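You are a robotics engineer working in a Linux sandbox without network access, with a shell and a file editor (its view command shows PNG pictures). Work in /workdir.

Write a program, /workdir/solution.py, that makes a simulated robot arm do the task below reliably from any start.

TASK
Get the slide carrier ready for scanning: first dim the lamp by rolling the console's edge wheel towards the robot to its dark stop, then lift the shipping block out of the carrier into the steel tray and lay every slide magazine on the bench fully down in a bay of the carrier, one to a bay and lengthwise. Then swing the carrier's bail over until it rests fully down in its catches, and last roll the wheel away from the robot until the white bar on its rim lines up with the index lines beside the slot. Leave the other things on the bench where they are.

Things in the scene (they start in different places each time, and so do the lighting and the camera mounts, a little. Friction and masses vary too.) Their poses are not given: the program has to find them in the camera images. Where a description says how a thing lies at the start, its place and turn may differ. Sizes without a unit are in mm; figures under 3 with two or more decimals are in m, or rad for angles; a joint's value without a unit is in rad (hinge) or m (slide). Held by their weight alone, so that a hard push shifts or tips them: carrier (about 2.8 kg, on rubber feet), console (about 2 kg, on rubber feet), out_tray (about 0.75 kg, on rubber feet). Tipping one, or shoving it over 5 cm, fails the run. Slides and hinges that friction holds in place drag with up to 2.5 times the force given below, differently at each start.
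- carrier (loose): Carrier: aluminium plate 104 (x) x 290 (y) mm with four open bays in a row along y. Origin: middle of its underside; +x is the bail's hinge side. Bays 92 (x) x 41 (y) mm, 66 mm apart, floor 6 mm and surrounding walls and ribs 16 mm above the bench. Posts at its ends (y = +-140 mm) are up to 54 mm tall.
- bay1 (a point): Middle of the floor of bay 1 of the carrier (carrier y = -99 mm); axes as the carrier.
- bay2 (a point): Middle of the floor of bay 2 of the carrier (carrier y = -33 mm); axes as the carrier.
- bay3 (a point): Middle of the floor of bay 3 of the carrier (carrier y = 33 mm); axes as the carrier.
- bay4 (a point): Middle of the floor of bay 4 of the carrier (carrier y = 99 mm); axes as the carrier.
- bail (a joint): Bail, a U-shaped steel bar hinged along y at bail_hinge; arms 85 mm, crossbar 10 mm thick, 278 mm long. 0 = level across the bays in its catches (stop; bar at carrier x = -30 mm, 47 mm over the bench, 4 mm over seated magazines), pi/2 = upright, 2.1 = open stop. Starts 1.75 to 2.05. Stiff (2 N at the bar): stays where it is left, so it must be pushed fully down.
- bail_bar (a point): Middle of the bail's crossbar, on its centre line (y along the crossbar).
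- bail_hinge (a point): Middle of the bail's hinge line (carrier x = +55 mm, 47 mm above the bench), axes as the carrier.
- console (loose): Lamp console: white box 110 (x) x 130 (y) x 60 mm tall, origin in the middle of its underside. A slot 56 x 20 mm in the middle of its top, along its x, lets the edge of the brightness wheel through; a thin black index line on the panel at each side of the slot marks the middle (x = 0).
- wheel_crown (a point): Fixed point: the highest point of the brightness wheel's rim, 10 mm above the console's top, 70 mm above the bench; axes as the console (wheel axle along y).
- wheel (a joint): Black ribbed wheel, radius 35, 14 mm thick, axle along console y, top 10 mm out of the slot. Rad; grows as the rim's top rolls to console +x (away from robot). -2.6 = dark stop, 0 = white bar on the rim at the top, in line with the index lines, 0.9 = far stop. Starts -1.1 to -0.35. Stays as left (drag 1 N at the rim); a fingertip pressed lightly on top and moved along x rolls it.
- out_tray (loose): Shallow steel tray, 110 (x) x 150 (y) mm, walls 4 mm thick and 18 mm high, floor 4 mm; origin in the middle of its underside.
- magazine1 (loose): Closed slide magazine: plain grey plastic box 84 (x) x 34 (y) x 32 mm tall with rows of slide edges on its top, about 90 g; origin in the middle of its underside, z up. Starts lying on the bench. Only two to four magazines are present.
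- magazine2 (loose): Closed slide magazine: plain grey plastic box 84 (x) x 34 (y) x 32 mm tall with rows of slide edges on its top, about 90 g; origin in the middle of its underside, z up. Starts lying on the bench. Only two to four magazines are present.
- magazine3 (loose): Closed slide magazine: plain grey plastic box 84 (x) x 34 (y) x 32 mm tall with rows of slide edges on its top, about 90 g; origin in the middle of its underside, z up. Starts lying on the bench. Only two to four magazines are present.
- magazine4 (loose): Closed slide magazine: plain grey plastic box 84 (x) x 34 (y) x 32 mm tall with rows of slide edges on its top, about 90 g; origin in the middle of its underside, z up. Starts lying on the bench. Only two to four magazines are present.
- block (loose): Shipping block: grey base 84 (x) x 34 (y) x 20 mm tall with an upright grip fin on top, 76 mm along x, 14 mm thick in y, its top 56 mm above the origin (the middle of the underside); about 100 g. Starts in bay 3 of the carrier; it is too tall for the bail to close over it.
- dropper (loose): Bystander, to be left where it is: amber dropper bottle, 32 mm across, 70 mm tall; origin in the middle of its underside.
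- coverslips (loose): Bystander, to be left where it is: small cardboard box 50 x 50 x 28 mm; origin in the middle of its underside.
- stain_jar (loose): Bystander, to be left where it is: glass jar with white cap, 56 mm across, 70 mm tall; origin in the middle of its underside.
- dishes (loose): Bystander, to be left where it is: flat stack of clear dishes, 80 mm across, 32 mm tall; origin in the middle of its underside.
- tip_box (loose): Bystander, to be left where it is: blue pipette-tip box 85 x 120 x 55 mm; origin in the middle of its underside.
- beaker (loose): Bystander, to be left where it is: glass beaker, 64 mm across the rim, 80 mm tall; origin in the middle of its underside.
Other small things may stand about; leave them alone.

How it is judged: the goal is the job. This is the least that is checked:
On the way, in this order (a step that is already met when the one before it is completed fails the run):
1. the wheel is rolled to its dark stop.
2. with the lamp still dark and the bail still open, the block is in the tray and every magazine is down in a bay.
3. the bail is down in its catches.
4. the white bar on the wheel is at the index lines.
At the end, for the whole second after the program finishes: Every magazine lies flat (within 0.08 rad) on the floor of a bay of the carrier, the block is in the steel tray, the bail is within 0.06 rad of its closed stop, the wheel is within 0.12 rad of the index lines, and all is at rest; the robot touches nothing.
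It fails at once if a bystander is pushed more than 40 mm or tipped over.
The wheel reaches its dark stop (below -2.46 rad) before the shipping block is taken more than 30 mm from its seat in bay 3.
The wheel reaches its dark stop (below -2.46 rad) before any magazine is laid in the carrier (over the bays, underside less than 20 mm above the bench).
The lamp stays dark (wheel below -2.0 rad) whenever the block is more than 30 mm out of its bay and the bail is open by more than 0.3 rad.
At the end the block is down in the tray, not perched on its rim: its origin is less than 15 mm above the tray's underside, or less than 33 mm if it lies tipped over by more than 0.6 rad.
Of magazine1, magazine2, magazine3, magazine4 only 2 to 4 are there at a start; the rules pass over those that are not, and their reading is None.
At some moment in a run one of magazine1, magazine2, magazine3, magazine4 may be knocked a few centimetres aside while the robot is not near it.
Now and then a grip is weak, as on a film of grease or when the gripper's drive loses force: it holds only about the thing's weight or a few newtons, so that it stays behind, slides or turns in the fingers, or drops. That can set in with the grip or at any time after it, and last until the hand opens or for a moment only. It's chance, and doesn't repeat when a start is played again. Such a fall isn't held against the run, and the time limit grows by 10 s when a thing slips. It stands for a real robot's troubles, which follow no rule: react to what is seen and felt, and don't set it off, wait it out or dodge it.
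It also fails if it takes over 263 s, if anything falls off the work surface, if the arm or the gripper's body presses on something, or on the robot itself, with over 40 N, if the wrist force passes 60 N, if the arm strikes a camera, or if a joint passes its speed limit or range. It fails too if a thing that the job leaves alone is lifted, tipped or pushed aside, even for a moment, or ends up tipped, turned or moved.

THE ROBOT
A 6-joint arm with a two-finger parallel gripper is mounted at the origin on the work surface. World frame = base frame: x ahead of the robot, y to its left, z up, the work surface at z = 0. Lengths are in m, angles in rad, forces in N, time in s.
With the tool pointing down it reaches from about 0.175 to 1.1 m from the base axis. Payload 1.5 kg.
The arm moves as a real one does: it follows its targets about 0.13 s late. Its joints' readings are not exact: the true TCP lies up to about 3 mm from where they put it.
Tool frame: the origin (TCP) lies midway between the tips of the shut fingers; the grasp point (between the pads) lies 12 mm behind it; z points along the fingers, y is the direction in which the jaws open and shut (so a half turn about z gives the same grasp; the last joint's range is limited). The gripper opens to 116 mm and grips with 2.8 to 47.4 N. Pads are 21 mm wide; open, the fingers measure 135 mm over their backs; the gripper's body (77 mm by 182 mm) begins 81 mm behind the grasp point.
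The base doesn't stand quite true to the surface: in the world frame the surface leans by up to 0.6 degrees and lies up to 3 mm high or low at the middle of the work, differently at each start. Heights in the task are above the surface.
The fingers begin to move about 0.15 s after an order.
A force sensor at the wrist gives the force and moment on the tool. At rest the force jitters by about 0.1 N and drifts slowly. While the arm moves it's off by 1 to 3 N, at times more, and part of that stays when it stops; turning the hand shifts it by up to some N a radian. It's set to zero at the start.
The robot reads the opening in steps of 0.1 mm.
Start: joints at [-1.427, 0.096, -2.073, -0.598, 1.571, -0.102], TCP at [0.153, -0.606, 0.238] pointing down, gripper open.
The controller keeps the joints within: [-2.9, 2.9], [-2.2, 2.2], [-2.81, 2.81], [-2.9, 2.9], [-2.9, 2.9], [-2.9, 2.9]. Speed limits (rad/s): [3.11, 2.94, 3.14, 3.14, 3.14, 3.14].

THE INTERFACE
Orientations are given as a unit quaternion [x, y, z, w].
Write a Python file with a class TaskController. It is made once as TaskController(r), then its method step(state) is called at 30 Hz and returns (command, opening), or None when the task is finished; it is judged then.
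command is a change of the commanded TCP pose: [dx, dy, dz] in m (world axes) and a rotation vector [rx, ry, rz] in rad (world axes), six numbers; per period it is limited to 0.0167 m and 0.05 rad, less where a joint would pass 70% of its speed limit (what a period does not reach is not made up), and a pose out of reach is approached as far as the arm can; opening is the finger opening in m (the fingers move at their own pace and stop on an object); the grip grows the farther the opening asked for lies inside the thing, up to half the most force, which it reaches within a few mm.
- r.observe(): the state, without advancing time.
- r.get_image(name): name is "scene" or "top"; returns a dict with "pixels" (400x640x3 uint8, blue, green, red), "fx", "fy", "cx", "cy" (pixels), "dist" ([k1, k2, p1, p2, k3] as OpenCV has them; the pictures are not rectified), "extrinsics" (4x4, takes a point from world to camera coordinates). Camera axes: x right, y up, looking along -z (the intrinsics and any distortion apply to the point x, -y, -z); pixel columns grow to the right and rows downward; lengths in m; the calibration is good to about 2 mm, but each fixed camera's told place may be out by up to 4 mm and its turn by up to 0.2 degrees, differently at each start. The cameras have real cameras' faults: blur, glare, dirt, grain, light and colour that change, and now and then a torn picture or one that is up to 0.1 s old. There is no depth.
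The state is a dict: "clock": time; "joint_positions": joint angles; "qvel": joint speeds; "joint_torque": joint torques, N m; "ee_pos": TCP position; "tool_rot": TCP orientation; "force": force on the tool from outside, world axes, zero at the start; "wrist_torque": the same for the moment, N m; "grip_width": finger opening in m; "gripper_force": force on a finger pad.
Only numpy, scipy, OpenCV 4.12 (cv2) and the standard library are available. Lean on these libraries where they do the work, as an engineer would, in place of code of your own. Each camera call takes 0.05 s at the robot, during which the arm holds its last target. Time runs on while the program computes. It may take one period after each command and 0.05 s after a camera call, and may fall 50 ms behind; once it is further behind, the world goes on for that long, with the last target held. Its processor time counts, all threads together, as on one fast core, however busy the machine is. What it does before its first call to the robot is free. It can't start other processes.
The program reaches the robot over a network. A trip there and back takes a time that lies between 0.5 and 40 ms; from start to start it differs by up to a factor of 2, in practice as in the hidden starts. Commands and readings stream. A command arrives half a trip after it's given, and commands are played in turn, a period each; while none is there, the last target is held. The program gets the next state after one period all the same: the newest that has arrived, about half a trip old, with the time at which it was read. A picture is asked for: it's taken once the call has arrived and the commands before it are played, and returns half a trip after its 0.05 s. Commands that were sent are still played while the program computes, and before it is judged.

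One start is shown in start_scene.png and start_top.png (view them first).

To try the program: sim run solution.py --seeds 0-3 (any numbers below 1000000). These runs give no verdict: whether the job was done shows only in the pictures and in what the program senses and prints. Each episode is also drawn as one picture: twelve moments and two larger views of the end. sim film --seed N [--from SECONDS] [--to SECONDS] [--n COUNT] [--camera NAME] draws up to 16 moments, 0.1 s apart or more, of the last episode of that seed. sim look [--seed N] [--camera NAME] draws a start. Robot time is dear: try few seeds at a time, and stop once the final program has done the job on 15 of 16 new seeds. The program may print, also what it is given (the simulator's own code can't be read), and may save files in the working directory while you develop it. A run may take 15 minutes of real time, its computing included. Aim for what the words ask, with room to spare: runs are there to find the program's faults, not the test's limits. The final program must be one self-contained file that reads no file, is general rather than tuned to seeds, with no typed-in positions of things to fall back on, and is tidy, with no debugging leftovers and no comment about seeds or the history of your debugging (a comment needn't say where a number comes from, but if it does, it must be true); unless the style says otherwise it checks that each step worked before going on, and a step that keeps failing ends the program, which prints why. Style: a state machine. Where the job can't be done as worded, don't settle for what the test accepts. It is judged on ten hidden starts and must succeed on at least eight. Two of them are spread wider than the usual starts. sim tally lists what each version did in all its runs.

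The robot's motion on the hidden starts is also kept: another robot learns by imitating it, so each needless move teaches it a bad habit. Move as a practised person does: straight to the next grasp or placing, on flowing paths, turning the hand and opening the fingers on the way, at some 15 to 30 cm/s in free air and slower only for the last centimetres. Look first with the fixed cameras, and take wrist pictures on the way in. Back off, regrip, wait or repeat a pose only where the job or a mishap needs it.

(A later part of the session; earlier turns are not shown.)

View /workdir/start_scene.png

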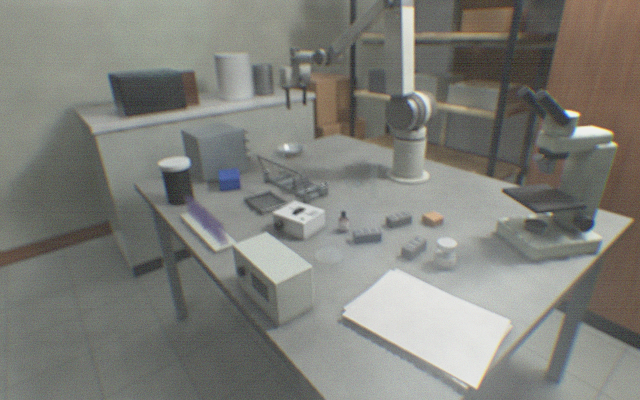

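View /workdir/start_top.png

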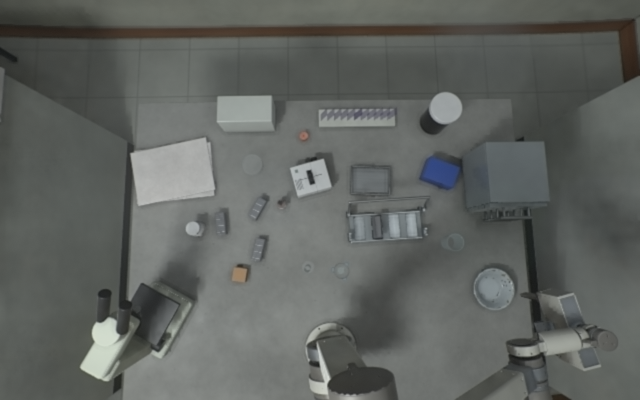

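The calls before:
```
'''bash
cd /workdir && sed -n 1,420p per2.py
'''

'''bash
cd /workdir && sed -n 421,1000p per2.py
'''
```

```text
import functools
import itertools

import cv2
import numpy as np
from scipy.optimize import least_squares
from scipy.signal import find_peaks
from scipy.spatial.transform import Rotation

MM = 1e-3
UP = np.array([0.0, 0.0, 1.0])


# ---------------------------------------------------------------- shapes

def box(x, y, z):
    """The eight corners (m) of a box given by its ranges in mm."""
    return np.array(list(itertools.product(x, y, z))) * MM


def turn(yaw):
    c, s = np.cos(yaw), np.sin(yaw)
    return np.array([[c, -s, 0], [s, c, 0], [0, 0, 1]])


def span(middle, width):
    return middle - width / 2, middle + width / 2


def outline(x, y):
    return [((-x, -y), (x, -y)), ((-x, y), (x, y)), ((-x, -y), (-x, y)), ((x, -y), (x, y))]


BAYS = (99, 33, -33, -99)
BLOCK_BAY = 33
HINGE = np.array([55, 47])
WHEEL_RADIUS, WHEEL_AXLE, WHEEL_DARK = 35, 35, -2.6
MAGAZINE_EVIDENCE = 1.38


def bail_bar(angle):
    """Carrier x and z (mm) of the bail's crossbar."""
    return HINGE + 85 * np.array([-np.cos(angle), np.sin(angle)])


def bail_boxes(angle):
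    parts = [box((-90, -80), (-143, 143), (-5, 5))] + [box((-80, 0), span(y, 7), (-4, 4)) for y in (139, -139)]
    return np.array(parts) @ Rotation.from_euler("y", angle).as_matrix().T + np.array([HINGE[0], 0, HINGE[1]]) * MM


# A model is a list of boxes; each may hide those that follow it.
MAGAZINE = np.array([box((-42, 42), (-17, 17), (0, 32))])
BLOCK = np.array([box((-38, 38), (-7, 7), (20, 56)), box((-42, 42), (-17, 17), (0, 20))])
CONSOLE = np.array([box((-18, 18), (-7, 7), (62, 68.5)), box((-28, 28), (-10, 10), (59.5, 60)), box((-55, 55), (-65, 65), (2, 60))])
TRAY = np.array([box((51, 55), (-75, 75), (0, 18)), box((-55, 55), (71, 75), (0, 18)),
                 box((-55, -51), (-75, 75), (0, 18)), box((-55, 55), (-75, -71), (0, 18)),
                 box((-51, 51), (-71, 71), (0, 4))])
CARRIER = np.array(
    [box(span(x, 8), span(y, 9), (42, 54)) for y in (140, -140) for x in (-19, -41)]
    + [box(x, span(y, 10), (0, z)) for y in (140, -140) for x, z in (((48, 62), 54), ((-45, -15), 42))]
    + list(BLOCK + np.array([0, BLOCK_BAY, 6]) * MM)
    + [box(x, (-134, 134), (0, 16)) for x in ((46, 52), (-52, -46))]
    + [box((-46, 46), y, (6, 16)) for y in ((119.5, 134), span(66, 25), span(0, 25), span(-66, 25), (-134, -119.5))]
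    + [box((-46, 46), span(y, 41), (5, 6)) for y in BAYS]
    + [box((-52, 52), (-145, 145), (0, 6))])
HAND = np.array([box((-20.5, 20.5), (-84, 84), (-198, -197.5)), box((-22, 22), (-90.5, 90.5), (-197.5, -110))])

CONSOLE_EDGES = outline(55, 65) + 2 * outline(28, 10)
TRAY_EDGES = outline(55, 75) + outline(51, 71)
CARRIER_EDGES = ([((x, -134), (x, 134)) for x in (-52, -46, 46, 52)]
                 + [((-46, y), (46, y)) for bay in BAYS for y in span(bay, 41)])
# The rounded rails and the tips of the posts catch the light from any side.
CARRIER_RAILS = np.array([(x, y, 16) for x in (-49, 49) for y in range(-125, 126, 10)]) * MM
CARRIER_TIPS = np.array([(x, y, 54) for x in (-41, -19, 55) for y in (-140, 140)]) * MM


def arm_links(state):
    """The arm as capsules (end, end, radius), for telling what it hides in a picture."""
    q = state["joint_positions"]
    pitch = np.cumsum([q[1], -q[2], q[3]])
    steps = np.c_[np.sin(pitch), np.zeros(3), np.cos(pitch)] * [[0.4728], [0.4937], [0.1685]]
    elbow, knuckle, wrist = (np.cumsum(steps, 0) + 0.287 * UP) @ turn(q[0]).T
    side = turn(q[0])[:, 1]
    along = Rotation.from_quat(state["tool_rot"]).apply(UP)
    wrist = wrist + 0.0639 * side
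    return [(elbow, knuckle, 0.035), (elbow, elbow + 0.15 * side, 0.085),
            (knuckle - 0.02 * side, knuckle + 0.05 * side, 0.05), (knuckle + 0.0639 * side, wrist, 0.033),
            (wrist - 0.02 * along, wrist + 0.02 * along, 0.031)]


# ---------------------------------------------------------------- pictures

class Camera:
    def __init__(self, shot, blur):
        self.blur = blur
        self.focal = np.array([shot["fx"], shot["fy"]])
        self.middle = np.array([shot["cx"], shot["cy"]])
        self.dist = shot["dist"]
        told = np.asarray(shot["extrinsics"])
        self.told_axes = told[:3, :3] * [[1], [-1], [-1]]
        self.told_place = -told[:3, :3].T @ told[:3, 3]
        self.correct(np.zeros(6))

    def correct(self, error):
        self.place = self.told_place + error[:3]
        self.axes = self.told_axes @ cv2.Rodrigues(error[3:])[0]

    def project(self, points):
        c = (points - self.place) @ self.axes.T
        x, y = c[..., 0] / c[..., 2], c[..., 1] / c[..., 2]
        k1, k2, p1, p2, k3 = self.dist
        r = x * x + y * y
        radial = 1 + r * (k1 + r * (k2 + r * k3))
        u = x * radial + 2 * p1 * x * y + p2 * (r + 2 * x * x)
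        v = y * radial + 2 * p2 * x * y + p1 * (r + 2 * y * y)
        return np.stack([u, v], -1) * self.focal + self.middle

    def silhouette(self, points, margin, shape):
        mask = np.zeros(shape, np.uint8)
        hull = cv2.convexHull(np.round(self.project(points.reshape(-1, 3))).astype(np.int32))
        cv2.fillConvexPoly(mask, hull, 1)
        return cv2.polylines(mask, [hull], True, 1, 2 * margin).astype(bool)


# Blue, green, red -> brightness, blueness, greenness.
OPPONENT = np.array([[1 / 3, 1 / 3, 1 / 3], [1, -0.5, -0.5], [0, 0.87, -0.87]], np.float32)


class Picture:
    def __init__(self, camera, shots, state):
        self.camera = camera
        frames = [s["pixels"] * np.float32(128 / s["pixels"][::4, ::4].mean()) for s in shots]
        self.pixels = sum(frames) / len(frames)
        self.shape = self.pixels.shape[:2]
        arm = np.zeros(self.shape, np.uint8)
        for a, b, radius in arm_links(state):
            for point in np.linspace(a, b, 12):
                depth = (point - camera.place) @ camera.axes[2]
                cv2.circle(arm, np.round(camera.project(point)).astype(int), int(camera.focal[0] * radius / depth) + 2, 1, -1)
        self.arm = arm.astype(bool)
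        tool = Rotation.from_quat(state["tool_rot"]).as_matrix()
        self.hand = HAND @ tool.T + state["ee_pos"]
        self.hidden = self.arm | self.silhouette(self.hand)
        for side in (-1, 1):
            finger = box((-11, 11), span(side * (state["grip_width"] / 2 / MM + 5), 10), (-110, 0))
            self.hidden |= self.silhouette(finger @ tool.T + state["ee_pos"], 1)

    def silhouette(self, points, margin=2):
        return self.camera.silhouette(points, margin, self.shape)

    @functools.cached_property
    def contrast(self):
        """Log brightness, blueness and greenness, each against that of the bench round about."""
        colour = cv2.transform(np.log(cv2.blur(self.pixels, (3, 3)) + 10), OPPONENT)
        small = colour[::4, ::4]
        gain, zero = np.float32([60, 500, 500]), np.median(small[::2, ::2], (0, 1))
        bench = cv2.medianBlur(np.clip((small - zero) * gain + 128.5, 0, 255).astype(np.uint8), 25)
        return colour - cv2.resize((bench - np.float32(128)) / gain + zero, self.shape[::-1])

    @functools.cached_property
    def gaudy(self):
        """Pixels too colourful to belong to a grey thing."""
        vivid = cv2.blur(np.hypot(self.contrast[..., 1], self.contrast[..., 2]), (3, 3)) > 0.17
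        return cv2.dilate(vivid.astype(np.uint8), np.ones((5, 5))).astype(bool)

    @functools.cached_property
    def white(self):
        """Broad patches much brighter than the bench."""
        core = cv2.erode((self.contrast[..., 0] > 0.22).astype(np.uint8), np.ones((7, 7)))
        return cv2.dilate(core, np.ones((11, 11))).astype(bool)


# ---------------------------------------------------------------- fitting models to pictures

# Corner numbers of a box's low and high face along each axis, in order round the face.
FACES = np.array([[[0, 1, 3, 2], [4, 5, 7, 6]], [[0, 1, 5, 4], [2, 3, 7, 6]], [[0, 2, 6, 4], [1, 3, 7, 5]]])


def face_cover(uv, high, pixels, blur):
    """Share of each pixel that three faces of each box cover: (box, axis, pixel)."""
    quad = uv[np.arange(len(uv))[:, None, None], FACES[np.arange(3), high.astype(int)]]
    side = quad[:, :, [1, 2, 3, 0]] - quad
    normal = side[..., ::-1] * [1, -1] / (np.hypot(side[..., :1], side[..., 1:]) + 1e-9)
    normal *= np.sign((normal * (quad[:, :, [2, 3, 0, 1]] - quad)).sum(3, keepdims=True)) * 0.85 / blur
    line = np.concatenate([normal, -(normal * quad).sum(3, keepdims=True)], 3).astype(np.float32)
    edge = np.tanh(line.reshape(-1, 3) @ pixels).reshape(len(uv), 3, 4, -1)
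    return np.maximum(edge[:, :, 0] + edge[:, :, 2], 0) * np.maximum(edge[:, :, 1] + edge[:, :, 3], 0) / 4


class Match:
    """Compares a patch of a picture with a drawing of boxes. Every face, the shadow and each sector
    of the background take the colour that suits them best, so only the geometry counts."""

    def __init__(self, picture, boxes, skip, light=None, margin=4, sectors=0):
        self.camera, self.light = picture.camera, light
        patch = picture.silhouette(boxes, margin)
        found = cv2.findNonZero((patch & ~skip).view(np.uint8))
        self.seen = 0.0 if found is None or len(found) < 120 else len(found) / np.count_nonzero(patch)
        if not self.seen:
            return
        uv = found[:, 0]
        self.pixels = np.vstack([uv.T, np.ones(len(uv))]).astype(np.float32)
        colour = picture.pixels[uv[:, 1], uv[:, 0]] @ OPPONENT.T * [1, 1.5, 1.5]
        self.colour = (colour - colour.mean(0)) / (colour[:, 0].mean() + 5)
        round_ = np.linalg.solve(np.linalg.cholesky(np.cov(uv.T)), (uv - uv.mean(0)).T)
        self.ramp = round_
        self.variation = ((self.colour - round_.T @ (round_ @ self.colour) / len(uv)) ** 2).sum()
        self.sectors = np.ones((1, len(uv)))
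        if sectors:
            angle = np.arctan2(*round_) / (2 * np.pi) * sectors - np.arange(sectors)[:, None]
            self.sectors = np.maximum(1 - abs((angle + 1) % sectors - 1), 0)

    def residual(self, boxes, shift=0.0):
        camera = self.camera
        axes = boxes[:, [4, 2, 1]] - boxes[:, :1]
        high = np.einsum("bak,bk->ba", axes, camera.place - boxes.mean(1)) > 0
        layers = face_cover(camera.project(boxes) + shift, high, self.pixels, camera.blur)
        free = np.cumprod(np.maximum(1 - layers.sum(1), 0), 0)
        layers[1:] *= free[:-1, None]
        layers = [layers.reshape(-1, layers.shape[2]), self.sectors * free[-1], self.ramp]
        if self.light is not None:
            cast = boxes - (boxes[..., 2:] - boxes[..., 2].min()) * self.light
            shade = face_cover(camera.project(cast) + shift, axes @ self.light > 0, self.pixels, 1.3 * camera.blur)
            layers.append(shade.sum(1).max(0, keepdims=True) * free[-1])
        layers = np.vstack(layers)
        self.paint = np.linalg.solve(layers @ layers.T + 0.1 * np.eye(len(layers)), layers @ self.colour)
        return (self.colour - layers.T @ self.paint).ravel()

    def explained(self, boxes, shift=0.0):
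        """Share of the patch's variation that the drawing accounts for."""
        return 1 - (self.residual(boxes, shift) ** 2).sum() / self.variation

    def offset(self, boxes, spread=0.0):
        """How far (pixels) the picture lies from the drawing, and the weight matrix of that finding."""
        start = max(itertools.product({0.0, -spread, spread}, repeat=2), key=lambda s: self.explained(boxes, s))
        shift, fit = settle(lambda s: self.residual(boxes, s), start, np.ones(2))
        covariance = 12 * np.mean(fit.fun ** 2) * np.linalg.inv(fit.jac.T @ fit.jac + 1e-6 * np.eye(2))
        return shift, np.linalg.cholesky(np.linalg.inv(covariance + 0.2 ** 2 * np.eye(2))).T


@functools.cache
def chequer(shape, n):
    """A mask that leaves one pixel in n, to speed up coarse comparisons."""
    return np.indices(shape).sum(0) % n > 0


def settle(residual, start, pixel):
    """Robust local fit; `pixel` is the change of each parameter that moves the drawing by about a pixel."""
    fit = least_squares(lambda x: residual(start + (x - 1) * pixel), np.ones(len(pixel)), diff_step=0.02,
                        loss="soft_l1", f_scale=0.04, xtol=0.02, ftol=1e-3, max_nfev=7)
    return start + (fit.x - 1) * pixel, fit


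# ---------------------------------------------------------------- searching the bench

CELL = 3 * MM
GRID = np.stack(np.meshgrid(np.arange(0.18, 0.84, CELL), np.arange(-0.49, 0.60, CELL), indexing="ij"), -1)


class Plan:
    """A picture redrawn on a level grid: directions of its edges, and its bluish (grey metal, plastic) areas."""

    def __init__(self, picture, height, skip, cells=np.s_[:, :]):
        self.grid = GRID[cells]
        uv = picture.camera.project(np.dstack([self.grid, np.full(self.grid.shape[:2], height)])).astype(np.float32)
        self.clear = 1 - cv2.remap(skip.view(np.uint8), uv, None, cv2.INTER_NEAREST).astype(np.float32)
        plan = cv2.remap(picture.pixels, uv, None, cv2.INTER_LINEAR)
        plan = cv2.GaussianBlur(cv2.transform(np.log(plan + 10), OPPONENT), (0, 0), 0.7)
        gx, gy = (cv2.Sobel(plan, -1, *d, scale=1 / 8) for d in ((0, 1), (1, 0)))
        xx, yy, xy = (cv2.transform(g, np.ones((1, 3))) for g in (gx * gx, gy * gy, gx * gy))
        self.cos, self.sin, self.busy = np.array([xx - yy, 2 * xy, xx + yy]) * self.clear / (xx + yy + 0.012 ** 2)
        blue = cv2.remap(picture.contrast, uv, None, cv2.INTER_LINEAR)[..., 1]
        self.blue = np.clip(blue / 0.035, -0.3, 1.3) * self.clear

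    def edges(self, lines, yaw):
        """For every cell: how well the edges agree with these lines (mm, along x or y) laid there, up to 1."""
        points = [np.linspace(a, b, int(np.hypot(*np.subtract(b, a))))[4:-4] for a, b in lines]
        signs = np.concatenate([np.full(len(p), 1.0 if a[0] == b[0] else -1.0) for p, (a, b) in zip(points, lines)])
        across = self.cos * float(np.cos(2 * yaw)) + self.sin * float(np.sin(2 * yaw))
        return sweep(across, np.vstack(points), signs / len(signs), yaw)

    def patch(self, x, y, yaw):
        """For every cell: how much bluer a rectangle (half sizes, mm) laid there is than its border."""
        points = np.mgrid[-x - 14:x + 15:2, -y - 14:y + 15:2].reshape(2, -1).T
        out = (abs(points) - [x, y]).max(1)
        return sweep(self.blue, points, (out < -1) / (out < -1).sum() - 0.7 * (out > 4) / (out > 4).sum(), yaw)

    def peaks(self, score, yaws, count=1, allowed=True):
        """The best poses (x, y, yaw) with their scores; `score(yaw)` rates every cell."""
        scores = np.array([score(yaw) for yaw in yaws])
        best = scores.max(0) * allowed
        i, j = np.nonzero(best == cv2.dilate(best, np.ones((9, 9))))
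        return [(np.r_[self.grid[i[k], j[k]], yaws[scores[:, i[k], j[k]].argmax()]], best[i[k], j[k]])
                for k in np.argsort(-best[i, j])[:count]]


def sweep(field, points, weights, yaw):
    cells = np.round(points * MM @ turn(yaw)[:2, :2].T / CELL).astype(int)
    half = abs(cells).max(0)
    kernel = np.zeros(2 * half + 1, np.float32)
    np.add.at(kernel, tuple((cells + half).T), weights)
    return cv2.filter2D(field, -1, kernel, borderType=cv2.BORDER_CONSTANT)


# ---------------------------------------------------------------- what is known of the bench

class Thing:
    def __init__(self, bench, model, pose):
        self.bench, self.model, self.pose = bench, model, np.array(pose, float)

    def at(self, x=0.0, y=0.0, z=0.0):
        """A point of the thing (mm) in the world."""
        return self.bench.lay(np.array([x, y, z]) * MM, self.pose)

    def boxes(self):
        return self.bench.lay(self.model, self.pose)

    def local(self, xy):
        """World positions in the thing's x and y, mm."""
        return (xy[..., :2] - self.pose[:2]) @ turn(self.pose[2])[:2, :2] / MM

    def covers(self, xy, x, y):
        return (abs(self.local(xy)) < [x, y]).all(-1)


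class Bench:
    """The things on the bench, its plane and the cameras' errors, all in the frame of the arm's readings.

    Whatever is seen by both cameras, the hand wherever it is seen, and every touch of a known height
    go into one adjustment of them all.
    """

    MIDDLE = np.array([0.5, 0.0])
    CAMERA_SPREAD = np.r_[[2.5 * MM] * 3, [0.002] * 3]
    PLANE_SPREAD = np.array([2.5 * MM, 0.006, 0.006])

    def __init__(self, cameras):
        self.cameras = cameras
        self.errors, self.plane = np.zeros((len(cameras), 6)), np.zeros(3)
        self.landmarks, self.sightings, self.touches = [], [], []
        self.light = self.bail_angle = None

    def height(self, xy):
        return self.plane[0] + (xy[..., :2] - self.MIDDLE) @ self.plane[1:]

    def lay(self, points, pose):
        world = points @ turn(pose[2]).T + [pose[0], pose[1], 0]
        world[..., 2] += self.height(world)
        return world

    def adjust(self):
        def residual(x):
            self.errors, self.plane = x[:12].reshape(2, 6) * self.CAMERA_SPREAD, x[12:15] * self.PLANE_SPREAD
            for camera, error in zip(self.cameras, self.errors):
                camera.correct(error)
            places = start + x[15:].reshape(-1, 2) * MM
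            misfit = [[(z - factors @ self.plane) / (0.7 * MM) for factors, z in self.touches]]
            for camera, (index, points, uv, weight) in zip(self.cameras, seen):
                moving = index >= 0
                world = points.copy()
                world[moving, :2] = places[index[moving]]
                world[moving, 2] += self.height(world[moving])
                misfit.append((weight @ (camera.project(world) - uv)[..., None]).ravel())
            misfit = np.concatenate(misfit)
            return np.r_[x[:15], x[15:] / 100, misfit / (1 + (misfit / 2.5) ** 2) ** 0.35]

        seen = [[np.array(column) for column in zip(*[s[1:] for s in self.sightings if s[0] is camera])]
                for camera in self.cameras]
        start = np.array([thing.pose[:2] for thing in self.landmarks])
        x = np.r_[(self.errors / self.CAMERA_SPREAD).ravel(), self.plane / self.PLANE_SPREAD, 0 * start.ravel()]
        fit = least_squares(residual, x, max_nfev=6, ftol=1e-2)
        self.misfit = residual(fit.x)
        for thing, place in zip(self.landmarks, start + fit.x[15:].reshape(-1, 2) * MM):
            thing.pose[:2] = place

    def note_touch(self, point, other=None):
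        """`point` lies on the bench; or it lies as far above the bench as `other` does."""
        factors, z = np.r_[1, point[:2] - self.MIDDLE], point[2]
        if other is not None:
            factors, z = factors - np.r_[1, other[:2] - self.MIDDLE], z - other[2]
        self.touches.append((factors, z))

    def sight(self, match, boxes, index, point, spread):
        """Notes where a picture shows `point` of landmark `index`, or (index -1) of the hand."""
        if match.seen > 0.4:
            shift, weight = match.offset(boxes, spread)
            if np.hypot(*shift) < 3 + spread:
                world = self.landmarks[index].at(z=point[2] / MM) if index >= 0 else point
                self.sightings.append((match.camera, index, point, match.camera.project(world) + shift, weight))

    def enrol(self, thing, matches, spread=0.0):
        self.landmarks.append(thing)
        for match in matches:
            self.sight(match, thing.boxes(), len(self.landmarks) - 1, thing.model[-1, :, 2].max() * UP, spread)

    def sight_hand(self, pictures):
        for picture in pictures:
            match = Match(picture, picture.hand, picture.arm, sectors=16)
            self.sight(match, picture.hand, -1, picture.hand[-1].mean(0), spread=1.3)

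    def fit(self, thing, matches):
        def residual(pose):
            boxes = self.lay(thing.model, pose)
            return np.concatenate([m.residual(boxes) for m in matches if m.seen])

        if any(m.seen for m in matches):
            pixel = 4 * MM * np.array([1, 1, 1 / abs(thing.model[..., :2]).max()])
            thing.pose = settle(residual, thing.pose, pixel)[0]

    # -- the first look

    def find_fixtures(self, top, scene):
        """Finds console, carrier and tray, and brings the two cameras into agreement on them."""
        yaws = np.arange(-0.6, 0.61, 0.05)
        plan = Plan(top, 60 * MM, top.hidden)
        pose, self.console_score = plan.peaks(lambda yaw: plan.edges(CONSOLE_EDGES, yaw), yaws[::2])[0]
        self.console = Thing(self, CONSOLE, pose)
        self.fit(self.console, [Match(top, self.console.boxes(), top.hidden, sectors=8)])
        boxes = self.console.boxes()
        self.find_light(top, boxes)
```

```text
        self.enrol(self.console, [Match(p, boxes, p.hidden, margin=m, sectors=8) for p, m in ((top, 4), (scene, 6))], spread=3.0)
        self.adjust()

        behind = [p.hidden | p.gaudy | p.silhouette(self.console.boxes()) for p in (top, scene)]
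        plan = Plan(top, 16 * MM + self.plane[0], behind[0])
        pose, self.carrier_score = plan.peaks(lambda yaw: plan.edges(CARRIER_EDGES, yaw) + 0.4 * plan.patch(52, 142, yaw), yaws)[0]
        self.carrier = Thing(self, CARRIER, pose)
        self.place_carrier((top, scene), behind)

        busy = cv2.blur(plan.busy, (31, 21))
        free = ~self.carrier.covers(plan.grid, 100, 200)
        pose, self.tray_score = plan.peaks(lambda yaw: plan.edges(TRAY_EDGES, yaw) + 0.5 * plan.patch(54, 74, yaw) - 0.4 * busy, yaws[::2], allowed=free)[0]
        self.tray = Thing(self, TRAY, pose)
        matches = [Match(p, self.tray.boxes(), skip, margin=3, sectors=8) for p, skip in zip((top, scene), behind)]
        self.fit(self.tray, matches[:1])
        self.enrol(self.tray, matches[:1])
        self.adjust()
        self.bail_angle = self.find_bail((top, scene))

    def place_carrier(self, pictures, skips):
        """Bays and rails repeat, so a local fit alone can settle on the wrong ones: slide the whole model
        along the carrier first, then line up its highlights."""
        carrier, top = self.carrier, pictures[0]
        model = np.vstack([bail_boxes(1.9), CARRIER])
        trials = [np.r_[carrier.at(y=y)[:2], carrier.pose[2]] for y in range(-48, 49, 8)]
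        carrier.pose = trials[self.best_drawing([self.lay(model, pose) for pose in trials], pictures, skips)]

        grey = np.log(top.pixels.mean(2) + 10)
        bright = np.tanh((cv2.GaussianBlur(grey, (0, 0), 0.7) - cv2.GaussianBlur(grey, (0, 0), 2)) / 0.15)
        steps = np.array(list(itertools.product(range(-6, 7), range(-7, 8), range(-2, 3)))) * [2 * MM, 2 * MM, 0.01]
        trials, shine = carrier.pose + steps, 0
        for points in (CARRIER_RAILS, CARRIER_TIPS):
            uv = top.camera.project(np.array([self.lay(points, pose) for pose in trials])).astype(np.float32)
            shine = shine + cv2.remap(bright, uv, None, cv2.INTER_CUBIC).mean(1)
        carrier.pose = trials[shine.argmax()]

        matches = [Match(p, carrier.boxes(), skip, margin=3, sectors=8) for p, skip in zip(pictures, skips)]
        self.fit(carrier, matches[:1])
        self.enrol(carrier, matches)

    def best_drawing(self, drawings, pictures, skips):
        """Which of several drawings suits the pictures best."""
        matches = [Match(p, np.vstack(drawings), skip | chequer(p.shape, 2), margin=2, sectors=4)
                   for p, skip in zip(pictures, skips)]
        return np.argmax([sum(m.explained(boxes) for m in matches if m.seen) for boxes in drawings])

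    def find_light(self, top, boxes):
        """The direction to the light, from the shadow of the console."""
        match = Match(top, boxes, top.hidden | chequer(top.shape, 3), margin=12)

        def misfit(light):
            match.light = light
            return abs(match.residual(boxes)).sum() + 1e3 * (match.paint[-1, 0] > 0)

        self.light = UP
        for steps in (np.arange(-0.9, 1, 0.3), (-0.1, 0, 0.1)):
            self.light = min((self.light + [x, y, 0] for x in steps for y in steps), key=misfit)

    # -- loose things

    def clutter(self, pictures):
        """For each picture, the pixels that tell nothing of a loose grey thing."""
        top, scene = (p.hidden | p.gaudy | p.silhouette(self.console.boxes(), 1) for p in pictures)
        return top, scene | pictures[1].white

    def fit_loose(self, thing, pictures, skips):
        for _ in range(2):
            matches = [Match(p, thing.boxes(), skip, self.light) for p, skip in zip(pictures, skips)]
            self.fit(thing, matches)
        return matches

    def top_face(self, thing, picture, image, xs, ys):
        points = np.dstack([*np.meshgrid(xs, ys, indexing="ij"), np.full((len(xs), len(ys)), 32)]) * MM
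        uv = picture.camera.project(self.lay(points, thing.pose)).astype(np.float32)
        return cv2.remap(image, uv, None, cv2.INTER_LINEAR)

    def stripes(self, thing, top):
        """How strongly a magazine's upper face shows slide edges, which run across it."""
        face = np.log(self.top_face(thing, top, top.pixels, range(-39, 40, 3), range(-9, 10, 3)).mean(2) + 10)
        across, along = (np.sqrt((np.diff(face, 2, axis=a).mean(1 - a) ** 2).mean()) for a in (0, 1))
        return 10 * (across - along)

    def find_magazines(self, pictures, count, near=None, radius=0.0):
        """Likely magazines on the open bench (or within `radius` of `near`), best first, with their evidence."""
        cells = np.s_[:, :]
        if near is not None:
            low, high = (np.maximum((near[:2] + r - GRID[0, 0]) / CELL, 0).astype(int) for r in (-radius - 0.06, radius + 0.06))
            cells = np.s_[low[0]:high[0], low[1]:high[1]]
        skips = self.clutter(pictures)
        plan, oblique = (Plan(p, 32 * MM + self.plane[0], skip, cells) for p, skip in zip(pictures, skips))
        plan.cos, plan.sin = 0.6 * plan.cos + 0.4 * oblique.cos, 0.6 * plan.sin + 0.4 * oblique.sin
        free = ~(self.carrier.covers(plan.grid, 62, 155) | self.tray.covers(plan.grid, 68, 88)
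                 | self.console.covers(plan.grid, 68, 78))
        if near is not None:
            free &= np.linalg.norm(plan.grid - near[:2], axis=2) < radius
        found = []
        for pose, score in plan.peaks(lambda yaw: plan.edges(outline(42, 17), yaw) + 0.4 * plan.patch(42, 17, yaw),
                                      np.arange(-9, 9) * np.pi / 18, count, free):
            if score < 0.4 or any(other.covers(pose, 60, 30) for other in found if other.evidence > MAGAZINE_EVIDENCE):
                continue
            thing = Thing(self, MAGAZINE, pose)
            thing.matches = self.fit_loose(thing, pictures, skips)
            thing.evidence = min(score, 0.9) + self.likeness(thing, pictures[0])
            found.append(thing)
        found.sort(key=lambda thing: -thing.evidence)
        return [t for i, t in enumerate(found) if not any(other.covers(t.pose, 70, 38) for other in found[:i])]

    def likeness(self, thing, top):
        """Evidence that a fitted box is a magazine: a good fit, a striped grey top, plain bench around it."""
        boxes = thing.boxes()
        explained = thing.explained = [m.explained(boxes) if m.seen else 0.0 for m in thing.matches]
        shade = np.median(self.top_face(thing, top, top.contrast, range(-36, 37, 6), range(-12, 13, 6))[..., 0])
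        around = top.contrast[top.silhouette(boxes, 6) & ~top.silhouette(boxes, 2) & ~top.hidden, 0]
        glare = np.percentile(around, 75) if len(around) else 0.0
        return (sum(explained) / 4 + max(explained) / 2 + np.clip(self.stripes(thing, top), 0, 0.3)
                - 3 * max(abs(shade) - 0.18, 0) - 2 * max(glare - 0.07, 0))

    def still_there(self, thing, pictures):
        """False if the pictures show that a magazine has left its place."""
        trial = Thing(self, MAGAZINE, thing.pose)
        matches = [Match(p, trial.boxes(), skip, self.light) for p, skip in zip(pictures, self.clutter(pictures))]
        views = [(now, before) for now, before in zip(matches, thing.explained) if now.seen > 0.6]
        if not views:
            return True
        self.fit(trial, [now for now, _ in views])
        return (np.linalg.norm(trial.pose[:2] - thing.pose[:2]) < 4 * MM
                and sum(now.explained(thing.boxes()) - 0.6 * before for now, before in views) > 0)

    # -- bail and wheel

    def bail_points(self, angle):
        """Points along the bail's arms and crossbar in the world."""
        bar = bail_bar(angle)
        ends = [(HINGE[0], -139, HINGE[1]), (bar[0], -139, bar[1]), (bar[0], 139, bar[1]), (HINGE[0], 139, HINGE[1])]
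        return self.lay(np.vstack([np.linspace(a, b, 40) for a, b in zip(ends, ends[1:])]) * MM, self.carrier.pose)

    def find_bail(self, pictures):
        """The angle of the open bail: where its crossbar shows as a thin line in both pictures."""
        def line(picture, angle):
            uv = picture.camera.project(self.bail_points(angle)[41:79])
            along = (uv[-1] - uv[0]) / np.linalg.norm(uv[-1] - uv[0])
            rows = uv + np.multiply.outer([-3, -1.2, 0, 1.2, 3], along[::-1] * [1, -1])[:, None]
            rows = np.log(cv2.remap(picture.pixels, rows.astype(np.float32), None, cv2.INTER_CUBIC).mean(2).clip(0) + 10)
            standing_out = np.median(rows[1:4, None] - rows[[0, 4]], 2)
            return np.sqrt(abs(standing_out).min(1) @ [1, 2, 1] + 0.02)

        angles = np.arange(1.73, 2.08, 0.02)
        self.dbg = np.array([[line(p, a) for p in pictures] for a in angles])
        return angles[self.dbg.sum(1).argmax()]

    def find_wheel_bar(self, top):
        """The wheel's angle from its white bar, or None if the bar doesn't show in the slot."""
        self.fit(self.console, [Match(top, self.console.boxes(), top.hidden, sectors=8)])
        angles = np.arange(-0.7, 0.71, 0.02)
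        rim = np.array([[self.console.at(WHEEL_RADIUS * np.sin(a), y, WHEEL_AXLE + WHEEL_RADIUS * np.cos(a))
                         for y in (-3, 0, 3)] for a in angles])
        profile = cv2.remap(top.pixels, top.camera.project(rim).astype(np.float32), None, cv2.INTER_CUBIC).mean((1, 2))
        panel = np.percentile(top.pixels[top.silhouette(self.console.boxes(), 1)].mean(1), 75)
        peaks, shape = find_peaks(profile, prominence=0.12 * (panel - profile.min()), width=0)
        if not len(peaks):
            return None
        best = shape["prominences"].argmax()
        return angles[0] + 0.02 * (shape["left_ips"][best] + shape["right_ips"][best]) / 2
```

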